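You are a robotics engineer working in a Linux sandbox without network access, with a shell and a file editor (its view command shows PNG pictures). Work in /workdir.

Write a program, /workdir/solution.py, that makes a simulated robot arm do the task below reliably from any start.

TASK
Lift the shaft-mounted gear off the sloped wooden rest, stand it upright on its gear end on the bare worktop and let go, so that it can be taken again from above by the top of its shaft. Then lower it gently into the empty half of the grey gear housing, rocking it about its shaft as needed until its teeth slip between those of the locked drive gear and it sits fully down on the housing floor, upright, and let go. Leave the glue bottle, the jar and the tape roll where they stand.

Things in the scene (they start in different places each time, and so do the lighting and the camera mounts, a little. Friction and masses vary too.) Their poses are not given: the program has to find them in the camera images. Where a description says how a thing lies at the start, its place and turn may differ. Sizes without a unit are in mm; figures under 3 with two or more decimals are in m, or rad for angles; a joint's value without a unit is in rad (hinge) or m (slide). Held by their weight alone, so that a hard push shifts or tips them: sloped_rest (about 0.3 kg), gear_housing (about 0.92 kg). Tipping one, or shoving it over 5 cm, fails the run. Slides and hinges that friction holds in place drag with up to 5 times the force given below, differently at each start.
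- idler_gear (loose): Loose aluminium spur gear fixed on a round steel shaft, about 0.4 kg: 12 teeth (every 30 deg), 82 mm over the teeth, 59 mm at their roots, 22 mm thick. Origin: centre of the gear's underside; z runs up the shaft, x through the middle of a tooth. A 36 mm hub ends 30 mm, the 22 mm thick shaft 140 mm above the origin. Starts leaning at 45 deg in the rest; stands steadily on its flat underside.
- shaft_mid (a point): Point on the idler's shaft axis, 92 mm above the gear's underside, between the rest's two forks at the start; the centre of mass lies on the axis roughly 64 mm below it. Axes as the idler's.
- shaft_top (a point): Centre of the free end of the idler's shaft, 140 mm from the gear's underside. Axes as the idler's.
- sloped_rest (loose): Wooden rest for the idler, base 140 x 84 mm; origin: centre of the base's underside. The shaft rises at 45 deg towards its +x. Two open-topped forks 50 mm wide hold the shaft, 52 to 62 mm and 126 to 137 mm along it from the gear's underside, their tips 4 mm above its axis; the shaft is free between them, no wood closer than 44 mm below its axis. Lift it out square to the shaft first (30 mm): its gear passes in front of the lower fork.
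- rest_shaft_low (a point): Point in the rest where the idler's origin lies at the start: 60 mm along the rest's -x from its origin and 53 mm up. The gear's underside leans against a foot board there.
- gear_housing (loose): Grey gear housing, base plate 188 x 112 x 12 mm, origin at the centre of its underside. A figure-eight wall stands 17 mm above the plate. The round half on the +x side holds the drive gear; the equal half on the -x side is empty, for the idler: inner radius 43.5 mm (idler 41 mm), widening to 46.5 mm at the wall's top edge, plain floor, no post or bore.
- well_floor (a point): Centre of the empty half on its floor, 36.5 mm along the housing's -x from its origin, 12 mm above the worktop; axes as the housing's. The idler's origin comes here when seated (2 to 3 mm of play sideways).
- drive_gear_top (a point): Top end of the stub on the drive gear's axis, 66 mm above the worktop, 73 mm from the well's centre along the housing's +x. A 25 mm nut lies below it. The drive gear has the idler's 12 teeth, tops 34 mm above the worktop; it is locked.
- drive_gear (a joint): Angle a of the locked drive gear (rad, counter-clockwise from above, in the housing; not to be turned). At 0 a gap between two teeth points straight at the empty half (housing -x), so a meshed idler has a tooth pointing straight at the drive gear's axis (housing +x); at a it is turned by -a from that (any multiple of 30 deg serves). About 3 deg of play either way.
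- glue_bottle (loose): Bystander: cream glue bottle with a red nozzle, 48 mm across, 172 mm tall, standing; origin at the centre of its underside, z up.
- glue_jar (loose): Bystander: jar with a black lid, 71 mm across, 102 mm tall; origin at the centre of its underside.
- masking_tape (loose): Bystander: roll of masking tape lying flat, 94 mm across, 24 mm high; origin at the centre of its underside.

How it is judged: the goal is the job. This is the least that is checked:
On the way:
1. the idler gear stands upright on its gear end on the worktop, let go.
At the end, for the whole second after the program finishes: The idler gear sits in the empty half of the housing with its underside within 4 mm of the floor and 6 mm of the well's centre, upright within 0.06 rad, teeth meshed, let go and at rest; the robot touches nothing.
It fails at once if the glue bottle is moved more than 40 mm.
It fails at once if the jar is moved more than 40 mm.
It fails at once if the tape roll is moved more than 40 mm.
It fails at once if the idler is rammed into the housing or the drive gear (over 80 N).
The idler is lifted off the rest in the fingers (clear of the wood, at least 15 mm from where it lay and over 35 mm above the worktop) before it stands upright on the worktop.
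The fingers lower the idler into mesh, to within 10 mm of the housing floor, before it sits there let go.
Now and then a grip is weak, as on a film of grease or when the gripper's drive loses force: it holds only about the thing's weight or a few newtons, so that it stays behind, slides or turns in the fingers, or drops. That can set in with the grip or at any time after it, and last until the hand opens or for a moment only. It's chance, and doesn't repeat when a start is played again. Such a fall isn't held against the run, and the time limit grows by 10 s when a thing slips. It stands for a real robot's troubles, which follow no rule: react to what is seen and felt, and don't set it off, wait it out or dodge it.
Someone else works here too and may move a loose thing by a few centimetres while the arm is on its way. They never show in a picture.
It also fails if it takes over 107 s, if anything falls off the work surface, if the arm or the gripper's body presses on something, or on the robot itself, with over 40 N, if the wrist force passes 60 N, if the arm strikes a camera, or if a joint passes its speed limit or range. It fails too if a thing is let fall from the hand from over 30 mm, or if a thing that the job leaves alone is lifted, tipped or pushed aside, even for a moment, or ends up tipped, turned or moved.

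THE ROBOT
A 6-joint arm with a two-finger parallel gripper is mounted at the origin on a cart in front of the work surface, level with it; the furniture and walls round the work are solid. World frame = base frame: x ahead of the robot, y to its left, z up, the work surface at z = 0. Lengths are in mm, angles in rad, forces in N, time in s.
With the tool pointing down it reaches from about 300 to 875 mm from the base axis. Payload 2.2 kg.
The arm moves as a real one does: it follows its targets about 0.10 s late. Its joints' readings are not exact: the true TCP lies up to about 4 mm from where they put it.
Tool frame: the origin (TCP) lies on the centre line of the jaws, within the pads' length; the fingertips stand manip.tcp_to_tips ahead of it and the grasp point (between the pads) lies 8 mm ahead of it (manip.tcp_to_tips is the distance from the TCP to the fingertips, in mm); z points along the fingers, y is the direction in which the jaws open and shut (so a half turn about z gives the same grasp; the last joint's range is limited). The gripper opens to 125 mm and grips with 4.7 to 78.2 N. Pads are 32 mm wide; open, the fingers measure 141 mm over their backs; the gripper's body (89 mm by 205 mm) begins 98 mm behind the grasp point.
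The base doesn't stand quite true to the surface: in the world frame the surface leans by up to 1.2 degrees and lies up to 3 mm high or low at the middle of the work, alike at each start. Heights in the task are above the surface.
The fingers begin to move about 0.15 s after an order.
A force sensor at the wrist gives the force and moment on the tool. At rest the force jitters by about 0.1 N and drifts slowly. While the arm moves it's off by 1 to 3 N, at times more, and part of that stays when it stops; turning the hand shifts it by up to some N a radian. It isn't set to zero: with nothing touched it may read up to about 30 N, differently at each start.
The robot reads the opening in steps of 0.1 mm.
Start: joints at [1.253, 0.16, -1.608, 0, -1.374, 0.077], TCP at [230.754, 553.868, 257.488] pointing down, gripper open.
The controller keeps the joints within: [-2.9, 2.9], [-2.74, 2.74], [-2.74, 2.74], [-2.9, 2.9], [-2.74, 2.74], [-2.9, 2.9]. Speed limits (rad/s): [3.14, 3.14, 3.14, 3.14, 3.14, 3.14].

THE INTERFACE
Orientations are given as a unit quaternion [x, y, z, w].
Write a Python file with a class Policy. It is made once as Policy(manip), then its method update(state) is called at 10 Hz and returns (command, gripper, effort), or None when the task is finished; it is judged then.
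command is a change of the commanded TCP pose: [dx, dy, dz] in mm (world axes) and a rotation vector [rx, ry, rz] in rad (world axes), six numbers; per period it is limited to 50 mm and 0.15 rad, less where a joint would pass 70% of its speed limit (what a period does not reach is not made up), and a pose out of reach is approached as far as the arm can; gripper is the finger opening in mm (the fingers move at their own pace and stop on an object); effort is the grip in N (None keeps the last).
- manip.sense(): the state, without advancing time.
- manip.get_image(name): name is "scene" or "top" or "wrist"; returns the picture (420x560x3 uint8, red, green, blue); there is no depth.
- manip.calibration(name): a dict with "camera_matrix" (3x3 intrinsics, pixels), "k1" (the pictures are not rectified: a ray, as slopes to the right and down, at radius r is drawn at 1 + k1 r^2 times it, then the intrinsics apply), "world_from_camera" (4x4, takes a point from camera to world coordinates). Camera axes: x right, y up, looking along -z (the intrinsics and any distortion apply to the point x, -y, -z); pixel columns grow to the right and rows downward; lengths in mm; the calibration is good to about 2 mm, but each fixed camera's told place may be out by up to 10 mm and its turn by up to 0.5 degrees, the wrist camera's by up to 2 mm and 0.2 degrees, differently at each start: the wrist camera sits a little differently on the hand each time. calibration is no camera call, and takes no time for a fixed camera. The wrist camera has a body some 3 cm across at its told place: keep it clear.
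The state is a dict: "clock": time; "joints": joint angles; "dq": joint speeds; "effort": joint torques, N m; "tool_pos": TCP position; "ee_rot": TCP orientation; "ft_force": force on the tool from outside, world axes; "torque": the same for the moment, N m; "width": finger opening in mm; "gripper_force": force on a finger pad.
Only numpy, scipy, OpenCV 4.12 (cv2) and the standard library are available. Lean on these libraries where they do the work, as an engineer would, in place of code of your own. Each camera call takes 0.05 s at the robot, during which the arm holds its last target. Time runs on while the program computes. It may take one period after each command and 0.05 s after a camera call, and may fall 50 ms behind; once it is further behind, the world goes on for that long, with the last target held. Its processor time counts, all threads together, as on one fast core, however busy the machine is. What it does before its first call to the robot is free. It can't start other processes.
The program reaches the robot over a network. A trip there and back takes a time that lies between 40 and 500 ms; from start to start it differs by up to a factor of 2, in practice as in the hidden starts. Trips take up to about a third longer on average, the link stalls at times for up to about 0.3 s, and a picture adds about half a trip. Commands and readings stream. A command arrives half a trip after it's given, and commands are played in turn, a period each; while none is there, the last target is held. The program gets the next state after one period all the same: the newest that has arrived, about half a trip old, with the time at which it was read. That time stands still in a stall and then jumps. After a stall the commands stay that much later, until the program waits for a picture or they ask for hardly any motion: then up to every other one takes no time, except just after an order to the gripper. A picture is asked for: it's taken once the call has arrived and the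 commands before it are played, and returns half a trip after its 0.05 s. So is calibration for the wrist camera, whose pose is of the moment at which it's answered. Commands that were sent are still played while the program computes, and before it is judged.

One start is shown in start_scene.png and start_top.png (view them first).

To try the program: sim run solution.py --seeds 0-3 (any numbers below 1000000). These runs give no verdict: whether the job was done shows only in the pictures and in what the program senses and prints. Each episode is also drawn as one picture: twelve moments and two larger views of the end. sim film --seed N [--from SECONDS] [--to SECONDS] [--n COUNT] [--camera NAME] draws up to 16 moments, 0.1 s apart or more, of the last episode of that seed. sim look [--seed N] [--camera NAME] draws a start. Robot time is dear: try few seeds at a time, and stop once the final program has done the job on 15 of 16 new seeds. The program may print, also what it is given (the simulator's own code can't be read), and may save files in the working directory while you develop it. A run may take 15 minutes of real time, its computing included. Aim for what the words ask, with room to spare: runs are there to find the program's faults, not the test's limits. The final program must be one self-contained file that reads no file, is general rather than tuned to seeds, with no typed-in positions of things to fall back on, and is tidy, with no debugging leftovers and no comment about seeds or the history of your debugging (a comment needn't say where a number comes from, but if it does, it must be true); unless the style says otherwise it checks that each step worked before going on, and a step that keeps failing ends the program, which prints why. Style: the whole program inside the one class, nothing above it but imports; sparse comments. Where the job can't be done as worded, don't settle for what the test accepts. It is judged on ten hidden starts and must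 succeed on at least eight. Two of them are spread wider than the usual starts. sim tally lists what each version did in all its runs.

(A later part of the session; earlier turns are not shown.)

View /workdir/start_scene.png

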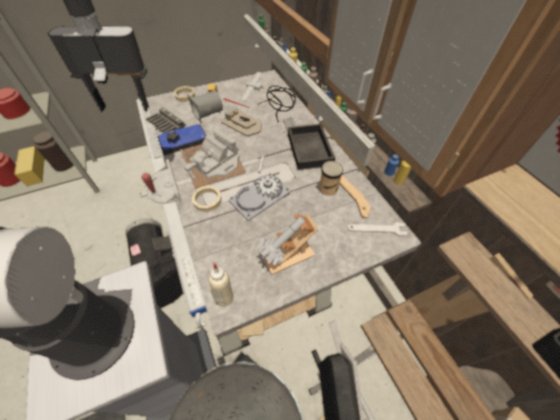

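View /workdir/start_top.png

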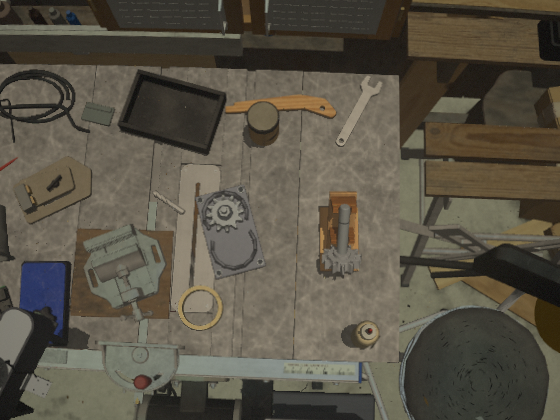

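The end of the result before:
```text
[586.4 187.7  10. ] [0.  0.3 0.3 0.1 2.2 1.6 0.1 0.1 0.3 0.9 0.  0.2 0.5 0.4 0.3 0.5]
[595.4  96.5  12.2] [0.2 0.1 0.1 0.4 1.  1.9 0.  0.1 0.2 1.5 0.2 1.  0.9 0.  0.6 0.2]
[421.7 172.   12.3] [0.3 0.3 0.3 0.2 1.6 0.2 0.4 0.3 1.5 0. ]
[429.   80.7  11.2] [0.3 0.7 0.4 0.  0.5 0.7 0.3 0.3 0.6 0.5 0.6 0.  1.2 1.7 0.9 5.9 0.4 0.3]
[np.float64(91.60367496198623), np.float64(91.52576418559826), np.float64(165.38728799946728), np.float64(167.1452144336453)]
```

```bash
cd /workdir; cat > vis.py <<'E'
import cv2
import numpy as np
from scipy.spatial.transform import Rotation as Rot


class Policy:
    PITCH = np.pi / 6
    TOOTH = np.array([[29.3, 4.6], [35, 3.7], [41, 1.5]])

    # ---------- geometry ----------

    @staticmethod
    def pose(p=(0, 0, 0), yaw=0.0, pitch=0.0, spin=0.0):
        T = np.eye(4)
        T[:3, :3] = Rot.from_euler("ZYZ", [yaw, pitch, spin]).as_matrix()
        T[:3, 3] = p
        return T

    @staticmethod
    def apply(T, P):
        return np.asarray(P, float) @ T[:3, :3].T + T[:3, 3]

    @staticmethod
    def nudge(T, d):
        T = T.copy()
        T[:3, :3] = cv2.Rodrigues(np.asarray(d[3:], float))[0] @ T[:3, :3]
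        T[:3, 3] += d[:3]
        return T

    # ---------- edge models: rows of point and tangent ----------

    @staticmethod
    def line(a, b, step=5.0):
        a, b = np.array(a, float), np.array(b, float)
        length = np.linalg.norm(b - a)
        n = max(1, round(length / step))
        return np.c_[a + np.outer((np.arange(n) + 0.5) / n, b - a), np.tile((b - a) / length, (n, 1))]

    @staticmethod
    def circle(r, z, n, x=0.0, y=0.0, span=(0, 2 * np.pi)):
        a = span[0] + (np.arange(n) + 0.5) / n * (span[1] - span[0])
        c, s = np.cos(a), np.sin(a)
        return np.c_[x + r * c, y + r * s, 0 * a + z, -s, c, 0 * a]

    def box(self, lo, hi, step=6.0):
        ends = np.array([lo, hi], float)
        edges = []
        for k in range(3):
            for i in (0, 1):
                for j in (0, 1):
                    pick = np.roll([0, i, j], k)
                    a = ends[pick, range(3)]
                    b = a.copy()
                    b[k] = hi[k]
                    edges.append(self.line(a, b, step))
        return np.vstack(edges)

    def moved(self, T, edges):
        return np.c_[self.apply(T, edges[:, :3]), edges[:, 3:] @ T[:3, :3].T]

    def teeth(self, z):
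        t = self.TOOTH
        one = [self.line((t[i, 0], s * t[i, 1], z), (t[i + 1, 0], s * t[i + 1, 1], z), 3) for i in (0, 1) for s in (-1, 1)]
        one += [self.line((41, -1, z), (41, 1, z)), self.circle(29.5, z, 1, span=(0, self.PITCH))]
        return self.all_round(np.vstack(one))

    def all_round(self, edges):
        return np.vstack([self.moved(self.pose(yaw=k * self.PITCH), edges) for k in range(12)])

    def outline(self, eye, r, z0, z1, step=4.0):
        d = np.hypot(eye[0], eye[1])
        if d < 1.5 * r:
            return np.zeros((0, 6))
        angles = np.arctan2(eye[1], eye[0]) + np.array([-1, 1]) * np.arccos(r / d)
        return np.vstack([self.line((x, y, z0), (x, y, z1), step) for x, y in r * np.c_[np.cos(angles), np.sin(angles)]])

    def in_gear(self, P, z0):
        r = np.hypot(P[..., 0], P[..., 1])
        a = (np.arctan2(P[..., 1], P[..., 0]) + self.PITCH / 2) % self.PITCH - self.PITCH / 2
        tooth = (r < 40.7) & (np.abs(r * a) < np.interp(r, *self.TOOTH.T) - 0.3)
        return (tooth | (r < 29.2)) & (np.abs(P[..., 2] - z0 - 11) < 10.8)

    @staticmethod
    def in_rod(P, r, z0, z1):
        return (P[..., 0] ** 2 + P[..., 1] ** 2 < (r - 0.3) ** 2) & (P[..., 2] > z0) & (P[..., 2] < z1 - 0.2)

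    def in_idler(self, P):
        return self.in_gear(P, 0) | self.in_rod(P, 18, 20, 30) | self.in_rod(P, 11, 20, 139)

    def in_rest(self, P):
        Q = self.apply(np.linalg.inv(self.seat), P)
        hit = np.all(np.abs(P - [0, 0, 5]) < [69.7, 41.7, 4.7], -1)
        for lo, hi in self.wood:
            hit |= np.all((Q > np.add(lo, 0.3)) & (Q < np.subtract(hi, 0.3)), -1)
        return hit

    def in_housing(self, P):
        Q = P - [36.5, 0, 0]
        return self.in_rod(Q, 35, 0, 33) | self.in_rod(Q, 12, 0, 48) | self.in_rod(Q, 7, 0, 66)

    @staticmethod
    def unhidden(edges, eye, *solids):
        ray = eye - edges[:, :3]
        ray /= np.linalg.norm(ray, axis=1, keepdims=True)
        P = edges[:, None, :3] + ray[:, None] * np.geomspace(2, 130, 16)[:, None]
        return edges[~np.any([solid(P) for solid in solids], axis=(0, 2))]

    def build_models(self):
        self.seat = self.pose((-60, 0, 53), pitch=np.pi / 4)
        self.wood = [((44, -28, -8), (54, 28, 142))]
        for z0, z1 in ((52, 62), (126, 137)):
            self.wood += [((11, -25, z0), (44, 25, z1)), ((-4, 12, z0), (11, 25, z1)), ((-4, -25, z0), (11, -12, z1))]
        self.rest_edges = np.vstack([self.box((-70, -42, 0), (70, 42, 10))] + [self.moved(self.seat, self.box(*b)) for b in self.wood])
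        ribs = self.all_round(self.line((41, 0, 2), (41, 0, 20), 6))
        self.idler_edges = np.vstack([self.teeth(22), self.teeth(0), ribs, self.circle(18, 30, 20), self.circle(11, 30, 14),
                                      self.circle(11.1, 104, 20), self.circle(10.6, 139.5, 24)])
        corners = [(94, 56, 12), (-94, 56, 12), (-94, -56, 12), (94, -56, 12)]
        parts = [self.line(corners[i - 1], corners[i], 7) for i in range(4)]
        parts += [self.circle(5.1, 19, 10, x, y) for x in (-83, 83) for y in (-46, 46)]
        parts += [self.circle(17.5, 35, 24, 36.5)]
        for r, z in ((43.7, 12), (52, 29)):
            parts += [self.circle(r, z, 26, 36.5, span=(-2, 2)), self.circle(r, z, 26, -36.5, span=(np.pi - 2, np.pi + 2))]
        self.housing_edges = np.vstack(parts)
        self.drive_edges = self.teeth(0)

    def idler(self, eye):
        return self.unhidden(np.vstack([self.idler_edges, self.outline(eye, 11, 32, 138, 2.5)]), eye, self.in_idler)

    def housing(self, eye):
        return self.unhidden(self.housing_edges, eye, self.in_housing)

    def drive(self, eye):
        return self.drive_edges

    def rest(self, eye):
        to_idler = np.linalg.inv(self.seat)
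        return self.unhidden(self.rest_edges, eye, self.in_rest, lambda P: self.in_idler(self.apply(to_idler, P)))

    # ---------- pictures ----------

    def make_view(self, image, cal, cam):
        log = cv2.GaussianBlur(np.log(image.astype(np.float32) + 12), (0, 0), 0.7)
        gx, gy = (cv2.Sobel(log, -1, i, 1 - i, scale=0.125) for i in (1, 0))
        mean = np.full((1, 3), 1 / 3, np.float32)
        tensor = cv2.merge([cv2.transform(m, mean) for m in (gx * gx, gx * gy, gy * gy)])
        return {"image": image, "tensor": tensor, "K": cal["camera_matrix"], "k1": cal["k1"], "cam": cam,
                "open": np.ones(image.shape[:2], np.uint8)}

    @staticmethod
    def project(view, P):
        q = (P - view["cam"][:3, 3]) @ view["cam"][:3, :3]
        xy = q[..., :2] / np.maximum(-q[..., 2:], 1) * [1, -1]
        xy *= 1 + view["k1"] * np.minimum((xy * xy).sum(-1, keepdims=True), 1.5)
        return xy * np.diag(view["K"])[:2] + view["K"][:2, 2]

    @staticmethod
    def sample(image, uv, mode=cv2.INTER_LINEAR):
        return cv2.remap(image, uv.astype(np.float32), None, mode)

    @staticmethod
    def strength(tensor, nx, ny):
        along = np.maximum(tensor[..., 0] * nx * nx + 2 * tensor[..., 1] * nx * ny + tensor[..., 2] * ny * ny, 0)
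        g = np.sqrt(along)
        return g / (g + 0.035) * (along / (tensor[..., 0] + tensor[..., 2] + 1e-9)) ** 2, g

    def seen_edges(self, view, model, T):
        edges = model(self.apply(np.linalg.inv(T), view["cam"][:3, 3]))
        world = self.moved(T, edges)
        uv = self.project(view, world[:, :3])
        t = self.project(view, world[:, :3] + world[:, 3:]) - uv
        size = np.linalg.norm(t, axis=1)
        keep = size > 0.3 * size.max()
        return edges[keep], uv[keep], t[keep, ::-1] * [1, -1] / size[keep, None]

    def search(self, view, model, poses, half, step, count=4):
        """Slide each pose level over a square of the given half width; return the best distinct matches."""
        radius = max(1, round(0.5 * step * view["K"][0, 0] / np.linalg.norm(view["cam"][:3, 3] - poses[0][:3, 3])))
        if ("maps", radius) not in view:
            maps = []
            for a in np.arange(8) * np.pi / 8:
                m = self.strength(view["tensor"], float(np.cos(a)), float(np.sin(a)))[0]
                m = cv2.dilate(m, cv2.getStructuringElement(cv2.MORPH_ELLIPSE, (2 * radius + 1,) * 2))
                maps.append((m - 0.6 * cv2.blur(m, (15, 15))) * view["open"])
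            view["maps", radius] = maps
        n, pad = int(half / step), int(190 / step)
        centre = poses[0][:2, 3]
        axis = np.arange(-n - pad, n + pad + 1) * step
        X, Y = np.meshgrid(centre[0] + axis, centre[1] + axis, indexing="ij")
        grids, layers, found = {}, {}, []
        for T in poses:
            edges, _, normal = self.seen_edges(view, model, T)
            thin = slice(None, None, max(1, len(edges) // 130))
            P = self.apply(T, edges[thin, :3])
            bins = np.round(np.arctan2(normal[thin, 1], normal[thin, 0]) / (np.pi / 8)).astype(int) % 8
            cells = np.round((P[:, :2] - centre) / step).astype(int) + pad
            total = np.zeros((2 * n + 1,) * 2, np.float32)
            for (i, j), z, b in zip(cells.tolist(), (np.round(P[:, 2] / 6) * 6).tolist(), bins.tolist()):
                if z not in grids:
                    grids[z] = self.project(view, np.dstack([X, Y, 0 * X + z])).astype(np.float32)
                if (z, b) not in layers:
                    layers[z, b] = self.sample(view["maps", radius][b], grids[z])
                total += layers[z, b][i:i + 2 * n + 1, j:j + 2 * n + 1]
            _, best, _, (j, i) = cv2.minMaxLoc(total)
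            found.append((best / len(P), self.nudge(T, [(i - n) * step, (j - n) * step, 0, 0, 0, 0])))
        found.sort(key=lambda f: -f[0])
        return found[:count]

    def fit(self, views, model, T, slack, reach=(4, 3, 2, 1.5, 1, 1), prior=None):
        """Refine a pose on image edges; slack is how far (mm, rad) it may plausibly lie from the prior."""
        prior = T if prior is None else prior
        steps = np.diag([0.1] * 3 + [0.001] * 3)
        for k, sigma in enumerate(reach):
            if k % 2 == 0:
                visible = [model(self.apply(np.linalg.inv(T), v["cam"][:3, 3])) for v in views]
            rows, gaps, weights = [], [], []
            for view, fixed in zip(views, visible):
                edges, uv, normal = self.seen_edges(view, lambda eye: fixed, T)
                keep = self.sample(view["open"], uv[None], cv2.INTER_NEAREST)[0] > 0
                if keep.sum() < 10:
                    continue
                P, uv, normal = edges[keep, :3], uv[keep], normal[keep]
                offsets = np.arange(-2 * sigma - 1, 2 * sigma + 1.1, 0.5)
                tensor = self.sample(view["tensor"], uv[:, None] + normal[:, None] * offsets[:, None])
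                s, g = self.strength(tensor, normal[:, :1], normal[:, 1:])
                peak = (g[:, 1:-1] >= g[:, :-2]) & (g[:, 1:-1] > g[:, 2:])
                merit = s[:, 1:-1] * peak * np.exp(-0.5 * (offsets[1:-1] / sigma) ** 2)
                i, j = np.arange(len(P)), merit.argmax(1)
                a, b, c = g[i, j], g[i, j + 1], g[i, j + 2]
                gaps.append(offsets[j + 1] + np.clip(0.25 * (c - a) / np.maximum(2 * b - a - c, 1e-9), -0.25, 0.25))
                weights.append(merit[i, j])
                shifted = self.project(view, np.array([self.apply(self.nudge(T, d), P) for d in steps]))
                rows.append(((shifted - uv) * normal).sum(-1).T / np.diag(steps))
            if not rows:
                return 0.0, T
            J, e, w = np.vstack(rows), np.concatenate(gaps), np.concatenate(weights)
            off = np.r_[T[:3, 3] - prior[:3, 3], cv2.Rodrigues(T[:3, :3] @ prior[:3, :3].T)[0].ravel()]
            pull, d = 4 / np.square(slack), np.zeros(6)
            for _ in range(4):
                Jw = J.T * (w / (1 + ((e - J @ d) / (0.6 * sigma)) ** 2))
                d = np.linalg.solve(Jw @ J + np.diag(pull), Jw @ e - pull * off)
            T = self.nudge(T, d)
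        return w.sum() / max(len(w), 0.4 * sum(map(len, visible))), T
E
cat > dbg.py <<'E'
import numpy as np,cv2,pickle,time
from scipy.spatial.transform import Rotation as Rot
np.set_printoptions(precision=2,suppress=True,linewidth=150)
def draw(p,view,items,S=3,crop=None):
    im=cv2.resize(view['image'][...,::-1],None,fx=S,fy=S,interpolation=cv2.INTER_CUBIC); U=[]
    im[cv2.resize(view['open'],None,fx=S,fy=S)==0,0]=120
    for k,(m,T) in enumerate(items):
        e,uv,n=p.seen_edges(view,m,T); U.append(uv)
        for a,b in zip(uv,n):
            t=np.array([b[1],-b[0]])*.7
            cv2.line(im,tuple((((a-t+.5)*S-.5)*16).astype(int).tolist()),tuple((((a+t+.5)*S-.5)*16).astype(int).tolist()),[(0,0,255),(0,200,0),(255,0,0),(255,0,255),(0,255,255),(255,255,0)][k%6],1,cv2.LINE_AA,4)
    if crop:
        U=np.vstack(U);c=(U.min(0)+U.max(0))/2*S
        im=cv2.getRectSubPix(im,(crop,crop),tuple(c.tolist()))
    return im
def ps(T): return '%s %s'%(T[:3,3].round(1),np.degrees(Rot.from_matrix(T[:3,:3]).as_euler('ZYZ')).round(1))
def tile(L,n):
    L=list(L)
    while len(L)%n: L.append(0*L[0])
    return np.vstack([np.hstack(L[i:i+n]) for i in range(0,len(L),n)])
E
cat > t1.py <<'E'
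from dbg import *
from vis import Policy
p=Policy();p.build_models()
r,l=pickle.load(open('d/s_1.pk','rb'))
V=[p.make_view(im,c,c['world_from_camera']) for n,im,c,st in r]
t=time.time()
H=p.search(V[0],p.housing,[p.pose((540,130,0),a) for a in np.radians(np.arange(0,360,4))],260,3);print(time.time()-t)
for s,T in H:print(s,ps(T))
R=p.search(V[0],p.rest,[p.pose((540,130,0),a) for a in np.radians(np.arange(0,360,4))],260,3);print(time.time()-t)
for s,T in R:print(s,ps(T))
H=p.search(V[1],p.housing,[p.nudge(H[0][1],[0,0,0,0,0,a]) for a in np.radians(np.arange(-8,9,2))],50,2)[0][1]
s,H=p.fit(V[1:],p.housing,H,[30,30,10,.02,.02,.2]);print(s,ps(H),H[:3,2])
D=max((p.fit(V[1:],p.drive,H@p.pose((36.5,0,34),a),[1,1,3,.002,.002,.3]) for a in (0,.17,.35)),key=lambda f:f[0]);print(D[0],ps(np.linalg.inv(H)@D[1]))
R=p.search(V[5],p.rest,[p.nudge(R[0][1],[0,0,-6,0,0,a]) for a in np.radians(np.arange(-8,9,2))],50,2)[0][1]
s,R=p.fit(V[1:],p.rest,R,[30,30,10,.02,.02,.2]);print(s,ps(R),R[:3,2])
I=max((p.fit(V[1:],p.idler,R@p.seat@p.pose(yaw=a),[5,5,5,.2,.2,.3]) for a in (0,.17,.35)),key=lambda f:f[0]);print(I[0],ps(np.linalg.inv(R)@I[1]))
cv2.imwrite('m.png',tile([draw(p,V[i],[(p.housing,H),(p.drive,D[1])],3,900) for i in(2,3)]+[draw(p,V[i],[(p.rest,R),(p.idler,I[1])],3,900) for i in(6,7)],2))
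E
python3 t1.py 2>&1 | grep -v -i -e gimbal -e "def ps"
```

View /workdir/m.png

```text
0.20692896842956543
0.41628343477023866 [513. 136.   0.] [4. 0. 0.]
0.3680415115957185 [513. 133.   0.] [8. 0. 0.]
0.36773414311446545 [513. 136.   0.] [-176.    0.    0.]
0.31884092796505903 [513. 136.   0.] [0. 0. 0.]
0.6908941268920898
0.3241897031485316 [492.  -2.   0.] [8. 0. 0.]
0.323277370039239 [492.  -2.   0.] [12.  0.  0.]
0.3189310652486394 [498. 295.   0.] [180.   0.   0.]
0.297781849465175 [498. 295.   0.] [0. 0. 0.]
0.374638199095395 [508.3 134.2  -6.3] [ 119.4    1.5 -113.8] [-0.01  0.02  1.  ]
0.45882755325514735 [36.6 -0.1 36. ] [ 7.9  0.  -8.7]
0.3289886804013267 [491.7  -5.4  -3.2] [ 137.1    1.1 -128.9] [-0.01  0.01  1.  ]
0.32665976507411537 [-60.5  -0.9  54.3] [ 0.5 45.3 -0.1]
```

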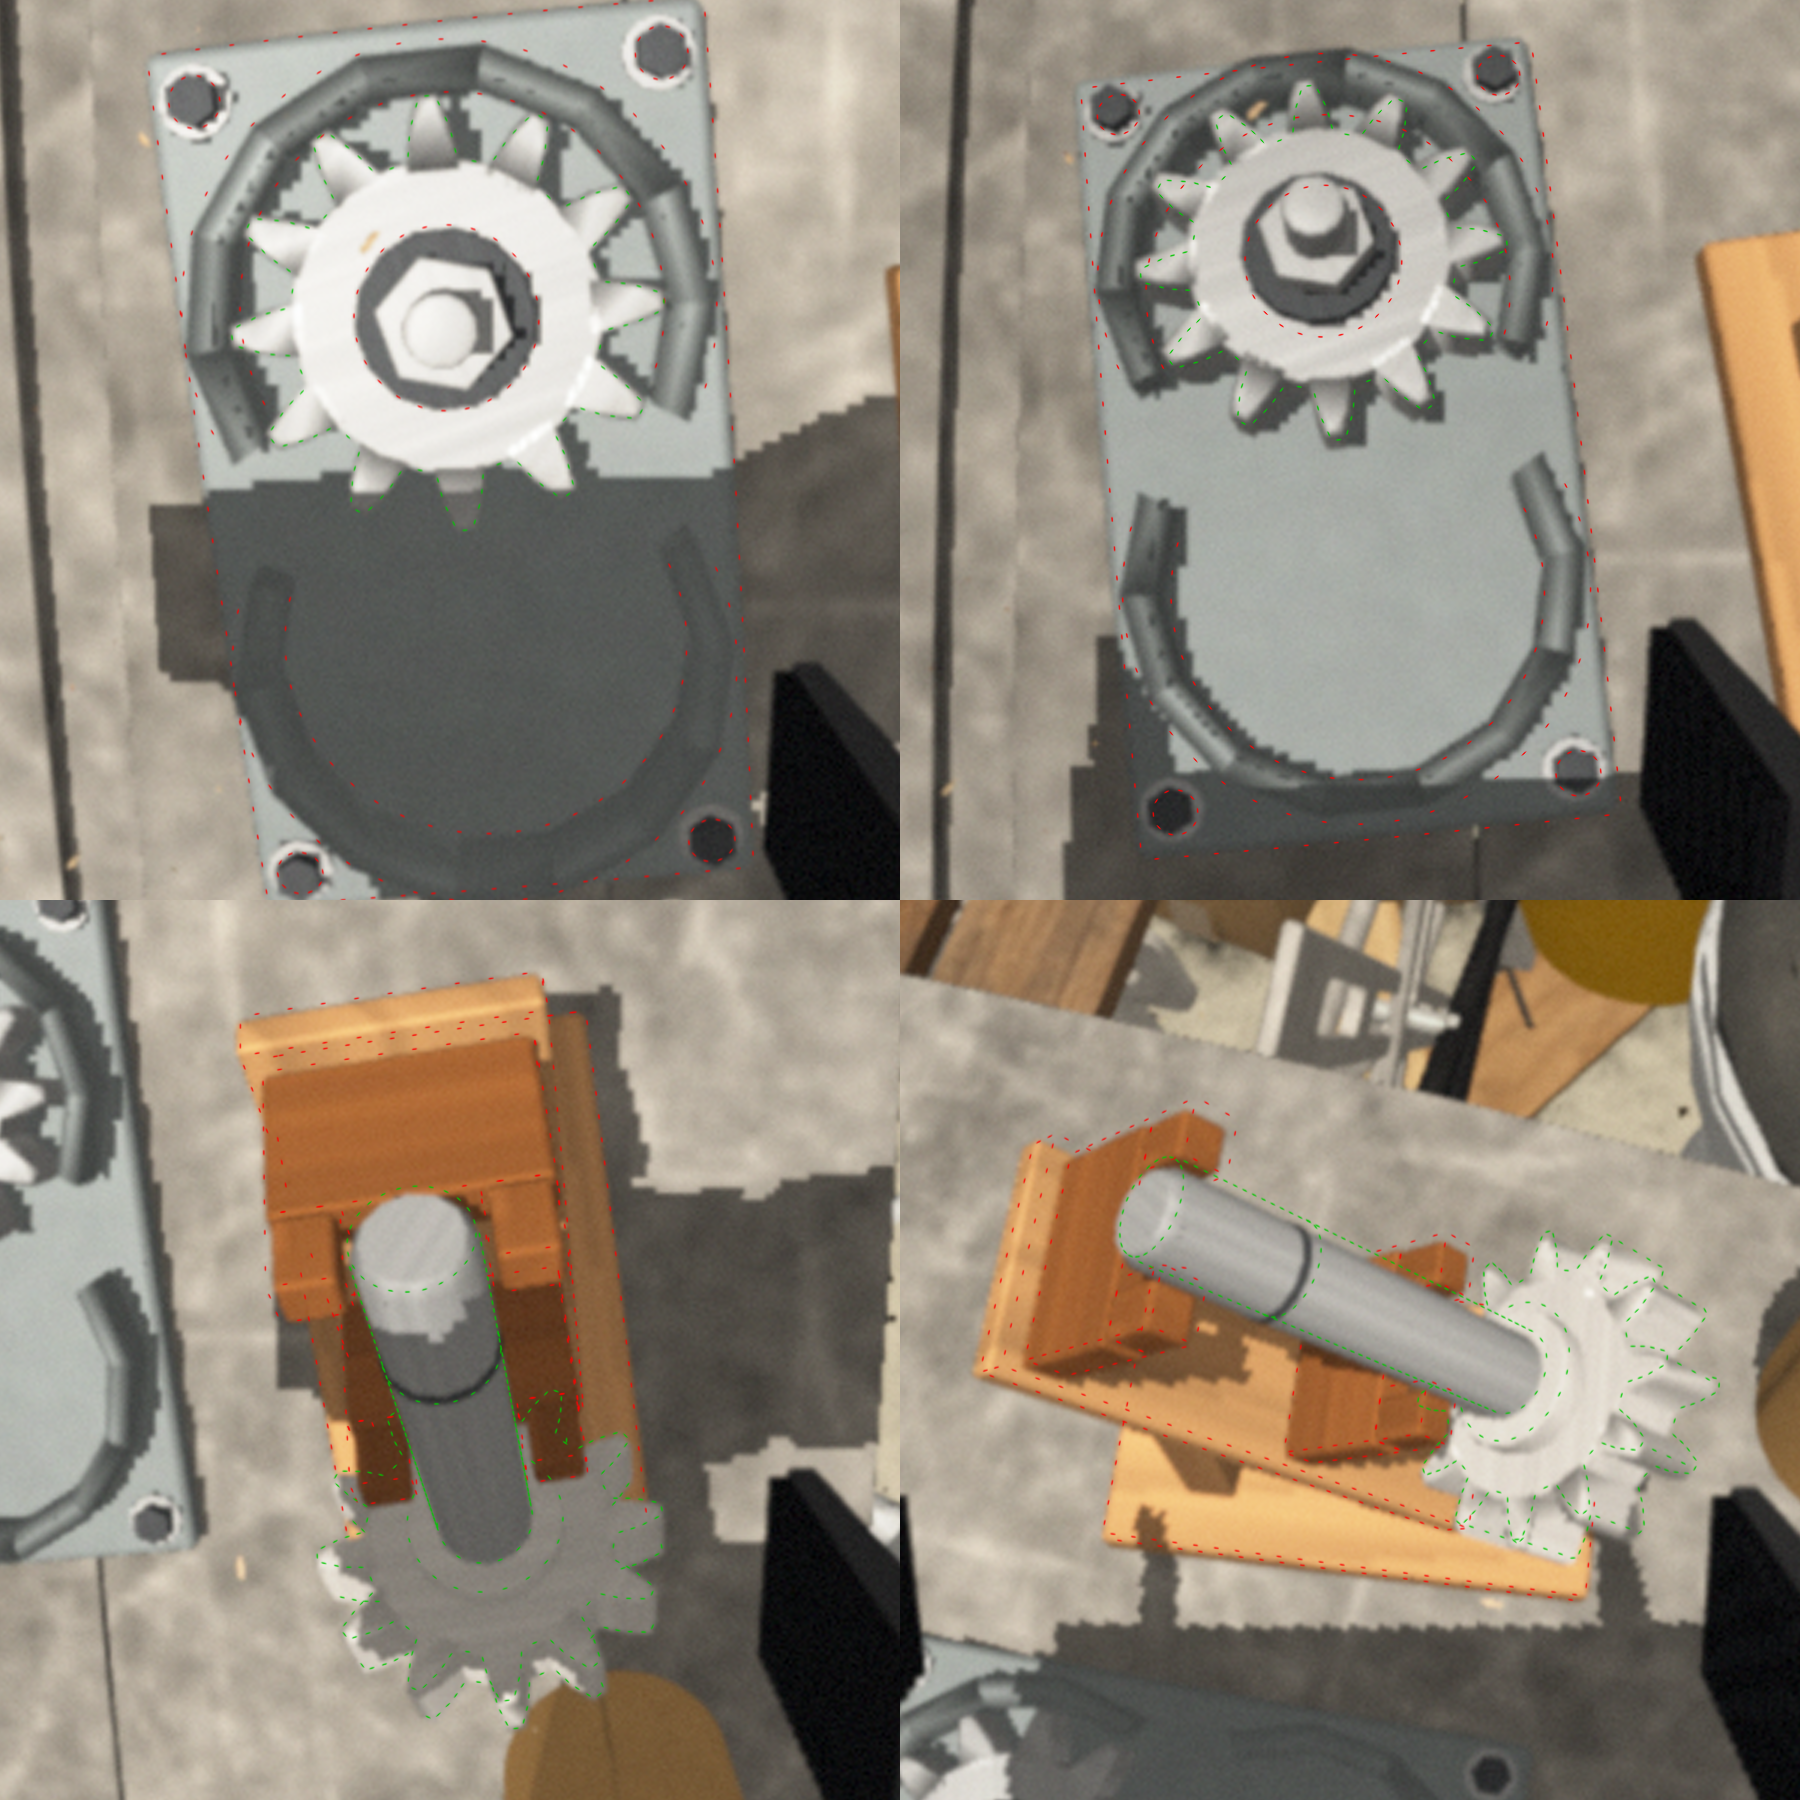

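```bash
cd /workdir; cat > t2.py <<'E'
import warnings;warnings.simplefilter('ignore')
from dbg import *
from vis import Policy
import itertools
p=Policy();p.build_models()
r,l=pickle.load(open('d/s_1.pk','rb'))
V=[p.make_view(im,c,c['world_from_camera']) for n,im,c,st in r][1:]
H=p.pose((508.3,134.2,-6.3),np.radians(119.4),np.radians(1.5),np.radians(-113.8))
core=np.vstack([p.housing_edges[:86+40],p.moved(p.pose((36.5,0,34),np.radians(-.8)),p.teeth(0))])
s,H=p.fit(V[:6]+V[7:],lambda e:core,H,[30,30,10,.02,.02,.2]);print(ps(H))
Hs=[p.fit([v],lambda e:core,H,[2,2,2,.004,.004,.02],reach=(1.5,1,1))[1] for v in V]
for h in Hs:print((h[:3,3]-H[:3,3]))
def sc(E,Ts,vs=V,solid=()):
    t=0
    for v,T in zip(vs,Ts):
        e,uv,n=p.seen_edges(v,lambda eye:p.unhidden(E,eye,*solid) if solid else E,T)
        s,g=p.strength(p.sample(v['tensor'],uv[None])[0],n[:,0],n[:,1]);t+=np.mean(s*np.sqrt(g))
    return t/len(vs)
def scan(name,f,Ts,*g,**k):
    o=sorted(((sc(f(*a),Ts,**k),a) for a in itertools.product(*g)),reverse=True);print(name,[(round(float(s),3),np.round(a,2).tolist()) for s,a in o[:4]])
A=np.arange
scan('hub',lambda r,z:p.circle(r,z,30,36.5),Hs,A(16,19,.25),A(33,48))
scan('body',lambda r,z:p.circle(r,z,60,36.5),Hs,A(28,31,.25),A(30,38))
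scan('teeth',lambda a,z:p.moved(p.pose((36.5,0,z),np.radians(a)),p.teeth(0)),Hs,A(-2,1,.25),A(28,38))
scan('stub',lambda r,z:p.circle(r,z,30,36.5),Hs,A(5,8,.25),A(56,68,2))
scan('bolt',lambda r,z,a,b:np.vstack([p.circle(r,z,10,x,y) for x in(-a,a) for y in(-b,b)]),Hs,A(4.6,5.6,.3),A(15,23,1),A(82,85.1,.5),A(45,47.1,.5))
def plate(a,b,z):
    c=[(a,b,z),(-a,b,z),(-a,-b,z),(a,-b,z)];return np.vstack([p.line(c[i-1],c[i],7) for i in range(4)])
scan('plate',plate,Hs,A(92,95,.5),A(54,57,.5),A(4,14,2))
def wall(r,z,sp):
    a=np.radians(np.linspace(-sp,sp,10));R=r/np.cos((a[1]-a[0])/2);c=np.c_[36.5+R*np.cos(a),R*np.sin(a),0*a+z]
    e=np.vstack([p.line(c[i],c[i+1],7) for i in range(9)]);return np.vstack([e,p.moved(p.pose(yaw=np.pi),e)])
scan('wo',wall,Hs,A(48,54,.5),A(12,31,2),A(112,126,3),solid=[p.in_housing])
scan('wi',wall,Hs,A(42,47.5,.5),A(12,31,2),A(112,126,3),solid=[p.in_housing])
E
python3 t2.py
```

```text
[508.6 134.2  -4.9] [ 125.7    1.9 -120.1]
[ 0.3  -0.16 -0.46]
[-0.   -0.11 -0.2 ]
[1.14 0.77 0.13]
[ 0.08 -0.32 -0.38]
[-0.74  0.09 -0.42]
[-0.3   0.13  0.35]
[-0.13  1.65  0.06]
[ 0.33 -0.43 -0.72]
[ 0.07  0.88 -0.58]
hub [(0.37, [17.0, 37.0]), (0.37, [17.0, 36.0]), (0.366, [17.25, 37.0]), (0.364, [17.25, 36.0])]
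body [(0.183, [29.0, 34.0]), (0.183, [29.0, 35.0]), (0.181, [29.25, 34.0]), (0.18, [28.75, 35.0])]
teeth [(0.271, [-0.75, 34.0]), (0.27, [-1.0, 34.0]), (0.27, [-0.75, 35.0]), (0.27, [-1.0, 35.0])]
stub [(0.164, [6.0, 66.0]), (0.163, [6.25, 66.0]), (0.16, [5.75, 66.0]), (0.159, [5.5, 64.0])]
bolt [(0.275, [5.2, 16.0, 83.5, 46.5]), (0.272, [5.2, 17.0, 83.5, 46.5]), (0.271, [4.9, 16.0, 83.5, 46.5]), (0.27, [5.2, 17.0, 83.5, 46.0])]
plate [(0.142, [92.5, 56.0, 12.0]), (0.139, [93.0, 56.0, 12.0]), (0.139, [92.0, 56.0, 12.0]), (0.138, [92.5, 55.5, 12.0])]
wo [(0.212, [50.0, 30.0, 118.0]), (0.21, [50.0, 30.0, 115.0]), (0.21, [50.5, 30.0, 115.0]), (0.208, [50.5, 30.0, 118.0])]
wi [(0.167, [42.5, 12.0, 112.0]), (0.167, [42.5, 12.0, 115.0]), (0.166, [43.0, 12.0, 112.0]), (0.166, [42.5, 12.0, 118.0])]
```

```bash
cd /workdir; mkdir -p tops; for s in $(seq 0 29); do f=$(sim look --seed $s --camera top | awk '{print $2}'); cp $f tops/$s.png; done
python3 - <<'E'
s=open('vis.py').read()
a=s.index("        corners = [(94"); b=s.index("        self.housing_edges =")
s=s[:a]+'''        parts = [self.chain([(93, 56, 12), (-93, 56, 12), (-93, -56, 12), (93, -56, 12), (93, 56, 12)]), self.circle(17, 37, 24, 36.5)]
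        parts += [self.circle(5.1, 17, 10, x, y) for x in (-83.3, 83.3) for y in (-46.2, 46.2)]
        a = np.linspace(-2.04, 2.04, 10)
        for r, z in ((44.2, 12), (51.6, 29)):
            wall = self.chain(np.c_[36.5 + r * np.cos(a), r * np.sin(a), 0 * a + z])
            parts += [wall, self.moved(self.pose(yaw=np.pi), wall)]
        parts += [self.circle(29, 34, 20, 36.5), self.circle(6, 66, 10, 36.5)]
'''+s[b:]
s=s.replace('''    def box(self''','''    def chain(self, corners):
        return np.vstack([self.line(a, b, 7) for a, b in zip(corners, corners[1:])])

    def box(self''')
s=s.replace('''    # ---------- pictures''','''    def loaded_rest(self, eye):
        edges = self.moved(self.seat, self.idler(self.apply(np.linalg.inv(self.seat), eye)))
        return np.vstack([self.rest(eye), self.unhidden(edges, eye, self.in_rest)])

    def jar(self, eye):
        edges = [self.circle(35.5, 100, 40), self.circle(32, 102, 40), self.circle(35.5, 88, 40), self.circle(34, 0, 30), self.outline(eye, 34, 0, 88, 6)]
        return self.unhidden(np.vstack(edges), eye, lambda P: self.in_rod(P, 34, 0, 100))

    def bottle(self, eye):
        edges = [self.circle(24, 0, 30), self.circle(24, 118, 30), self.circle(13, 145, 20), self.circle(5, 160, 12), self.outline(eye, 24, 0, 118, 6)]
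        return self.unhidden(np.vstack(edges), eye, lambda P: self.in_rod(P, 24, 0, 118))

    def tape(self, eye):
        edges = [self.circle(r, z, 40) for r in (38, 47) for z in (0, 24)]
        return self.unhidden(np.vstack(edges), eye, lambda P: self.in_rod(P, 47, 0, 24) & ~self.in_rod(P, 38.6, -1, 25))

    # ---------- pictures''')
open('vis.py','w').write(s)
E
cat > t3.py <<'E'
import warnings;warnings.simplefilter('ignore')
from dbg import *
from vis import Policy
p=Policy();p.build_models()
c=pickle.load(open('d/s_1.pk','rb'))[0][0][2]
L=[]
for i in range(30):
    v=p.make_view(cv2.imread(f'tops/{i}.png')[...,::-1].copy(),c,c['world_from_camera']);it=[];o=''
    for m,n in((p.housing,90),(p.loaded_rest,72),(p.jar,1),(p.bottle,1),(p.tape,1)):
        f=p.search(v,m,[p.pose((550,130,0),a) for a in np.arange(n)*2*np.pi/n],280,3,99)
        g=[s for s,T in f if np.abs(T-f[0][1])[:3,3].max()>20 or np.abs(T-f[0][1])[:3,:3].max()>.5]
        it.append((m,f[0][1]));o+=' %.2f/%.2f %s'%(f[0][0],g[0] if g else 0,np.r_[f[0][1][:2,3],np.degrees(np.arctan2(f[0][1][1,0],f[0][1][0,0]))][:2+(n>1)].round().astype(int))
    print(i,o);L.append(cv2.resize(draw(p,v,it,2)[150:760,280:860],None,fx=.55,fy=.55,interpolation=cv2.INTER_AREA))
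cv2.imwrite('m.png',tile(L,6))
E
python3 t3.py
```

View /workdir/m.png

```text
0  0.39/0.34 [514 136   4] 0.35/0.24 [493  -2  10] 0.52/0.00 [349 -47] 0.40/0.00 [406 307] 0.44/0.00 [748 148]
1  0.37/0.31 [610 226  28] 0.34/0.24 [607 -32 -10] 0.49/0.00 [439 319] 0.35/0.00 [787 121] 0.43/0.00 [448  13]
2  0.36/0.31 [607  34 -28] 0.33/0.26 [616 250  30] 0.49/0.00 [772 160] 0.40/0.00 [454 319] 0.42/0.00 [364  25]
3  0.40/0.34 [559 262   4] 0.37/0.26 [616  55 -25] 0.52/0.00 [397   1] 0.41/0.00 [379 322] 0.42/0.00 [769 136]
4  0.39/0.33 [589 286  12] 0.33/0.26 [541  16  50] 0.51/0.00 [775 157] 0.43/0.00 [433  28] 0.41/0.00 [361 316]
5  0.39/0.33 [541 265 -12] 0.33/0.26 [490  91 -40] 0.52/0.00 [385 -11] 0.42/0.00 [406 334] 0.44/0.00 [781 160]
6  0.38/0.31 [580  43 -12] 0.32/0.26 [643 283 -15] 0.47/0.00 [784 145] 0.44/0.00 [454 331] 0.41/0.00 [400 -14]
7  0.42/0.33 [571 121  28] 0.34/0.26 [511 283  25] 0.50/0.00 [805 223] 0.42/0.00 [382 352] 0.41/0.00 [424  76]
8  0.43/0.33 [631  49  20] 0.34/0.28 [595 274   0] 0.49/0.00 [775 187] 0.40/0.00 [400 310] 0.40/0.00 [385  -8]
9  0.38/0.32 [502 172  12] 0.34/0.24 [574  25  20] 0.47/0.00 [406 334] 0.37/0.00 [802 154] 0.43/0.00 [358  13]
10  0.38/0.30 [604  67 -16] 0.32/0.24 [574 271  25] 0.49/0.00 [772 223] 0.40/0.00 [433  -5] 0.37/0.00 [394 322]
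11  0.35/0.29 [433 118 -28] 0.31/0.24 [541 295 -25] 0.50/0.00 [787 148] 0.37/0.00 [370 -20] 0.42/0.00 [400 307]
12  0.40/0.32 [547  28 -16] 0.36/0.24 [559 202 -25] 0.51/0.00 [376   1] 0.40/0.00 [775 124] 0.40/0.00 [412 322]
13  0.39/0.34 [604 280 -12] 0.33/0.25 [643  94 -20] 0.49/0.00 [403 307] 0.36/0.00 [820  82] 0.42/0.00 [421 -41]
14  0.39/0.33 [577 175  20] 0.34/0.24 [661 -50  -5] 0.49/0.00 [769 169] 0.38/0.00 [433 316] 0.44/0.00 [367  -2]
15  0.39/0.33 [520  19 -28] 0.32/0.24 [532 178 -40] 0.50/0.00 [769  85] 0.42/0.00 [436 349] 0.43/0.00 [346 -26]
16  0.42/0.33 [553 -11  12] 0.32/0.26 [628 178  30] 0.49/0.00 [388 -41] 0.40/0.00 [814 160] 0.42/0.00 [427 304]
17  0.40/0.31 [541  34  28] 0.34/0.24 [511 304   0] 0.49/0.00 [397 199] 0.41/0.00 [400 -11] 0.42/0.00 [745 127]
18  0.39/0.30 [586 283  20] 0.34/0.26 [622  34   0] 0.48/0.00 [433 301] 0.40/0.00 [772 133] 0.42/0.00 [391 -35]
19  0.41/0.34 [583 271 -24] 0.32/0.26 [580 100   5] 0.50/0.00 [751 124] 0.43/0.00 [391 -20] 0.38/0.00 [415 319]
20  0.33/0.28 [580 262   0] 0.31/0.25 [598  85  40] 0.50/0.00 [409 325] 0.33/0.00 [592 253] 0.43/0.00 [439 -20]
21  0.40/0.31 [586  61 -24] 0.31/0.24 [580 313 -25] 0.48/0.00 [760 151] 0.39/0.00 [394 -32] 0.43/0.00 [418 319]
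22  0.40/0.33 [568 298   8] 0.33/0.24 [568  28  15] 0.51/0.00 [388 -38] 0.39/0.00 [751 118] 0.42/0.00 [400 304]
23  0.33/0.26 [583 100 -20] 0.33/0.28 [592 313 -10] 0.47/0.00 [802 208] 0.39/0.00 [427  -8] 0.42/0.00 [388 319]
24  0.41/0.35 [532 265   0] 0.34/0.27 [670 -35 -15] 0.51/0.00 [409 154] 0.44/0.00 [400 -23] 0.44/0.00 [781 121]
25  0.32/0.28 [559  91  -4] 0.34/0.25 [544 265  20] 0.48/0.00 [385  -2] 0.35/0.00 [574  97] 0.44/0.00 [397 328]
26  0.38/0.32 [601   7   8] 0.30/0.25 [511 319  -5] 0.50/0.00 [799 190] 0.43/0.00 [373 205] 0.43/0.00 [349 -14]
27  0.40/0.32 [625 262  -8] 0.33/0.26 [586   4 -35] 0.47/0.00 [394 346] 0.39/0.00 [805 211] 0.43/0.00 [394  19]
28  0.40/0.32 [556  25 -24] 0.31/0.25 [490 235  40] 0.49/0.00 [412 307] 0.39/0.00 [364 -26] 0.43/0.00 [748 157]
29  0.40/0.33 [544  79 -16] 0.32/0.25 [541 241 -10] 0.51/0.00 [409  28] 0.40/0.00 [799 133] 0.39/0.00 [421 337]
```

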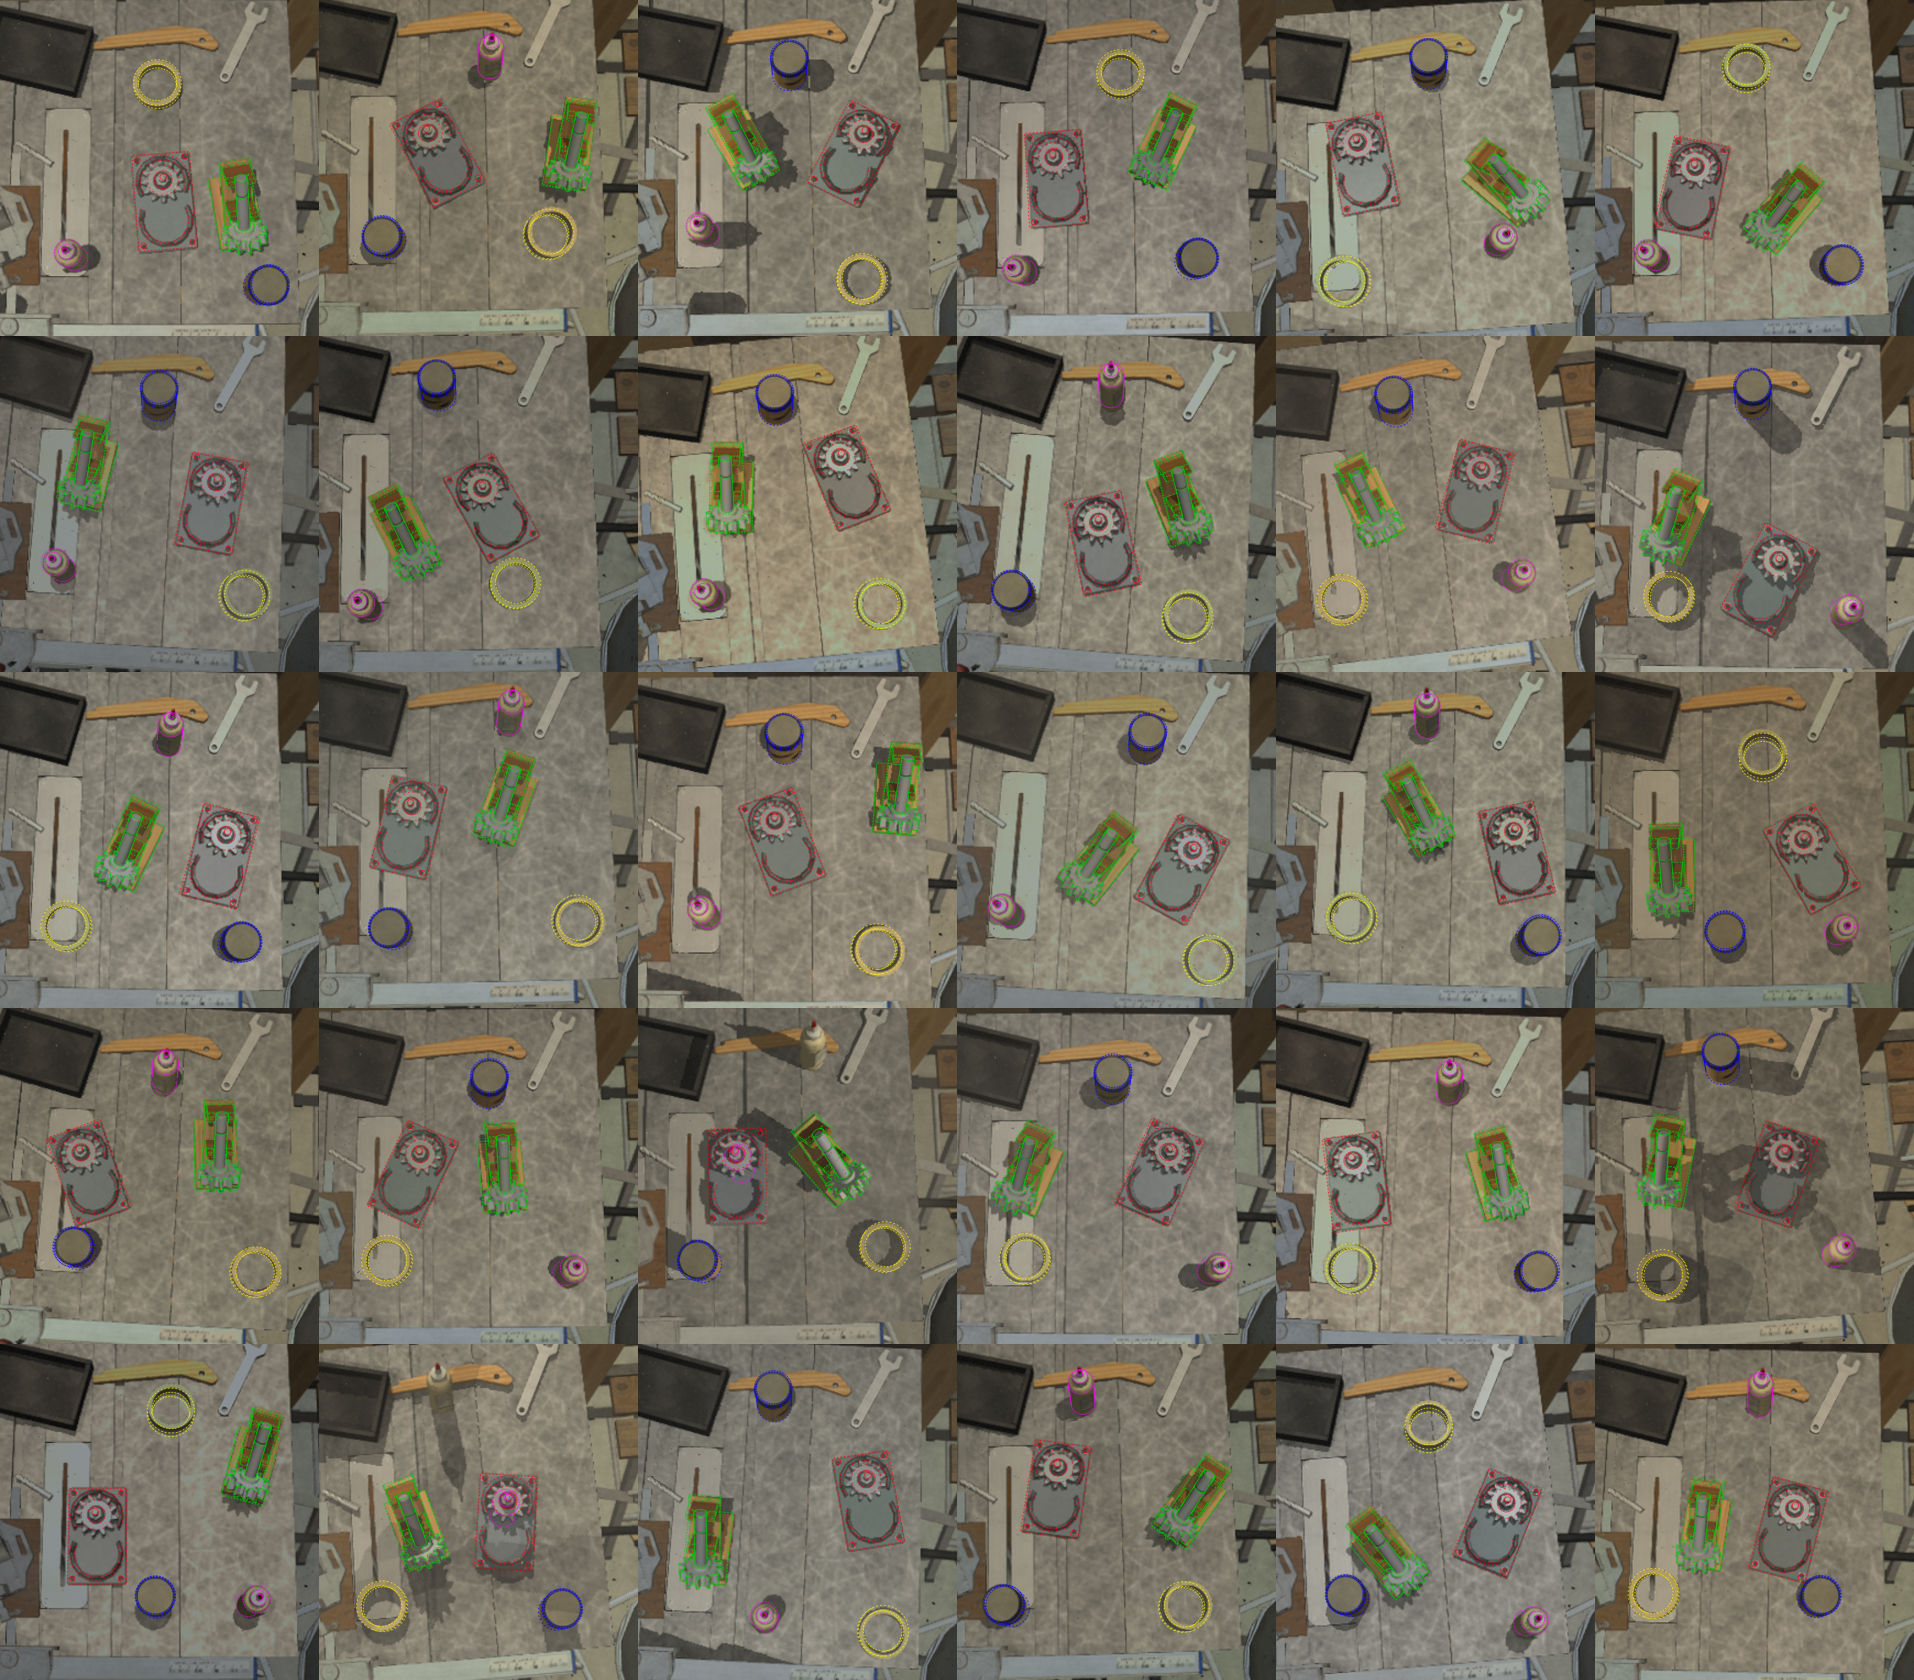

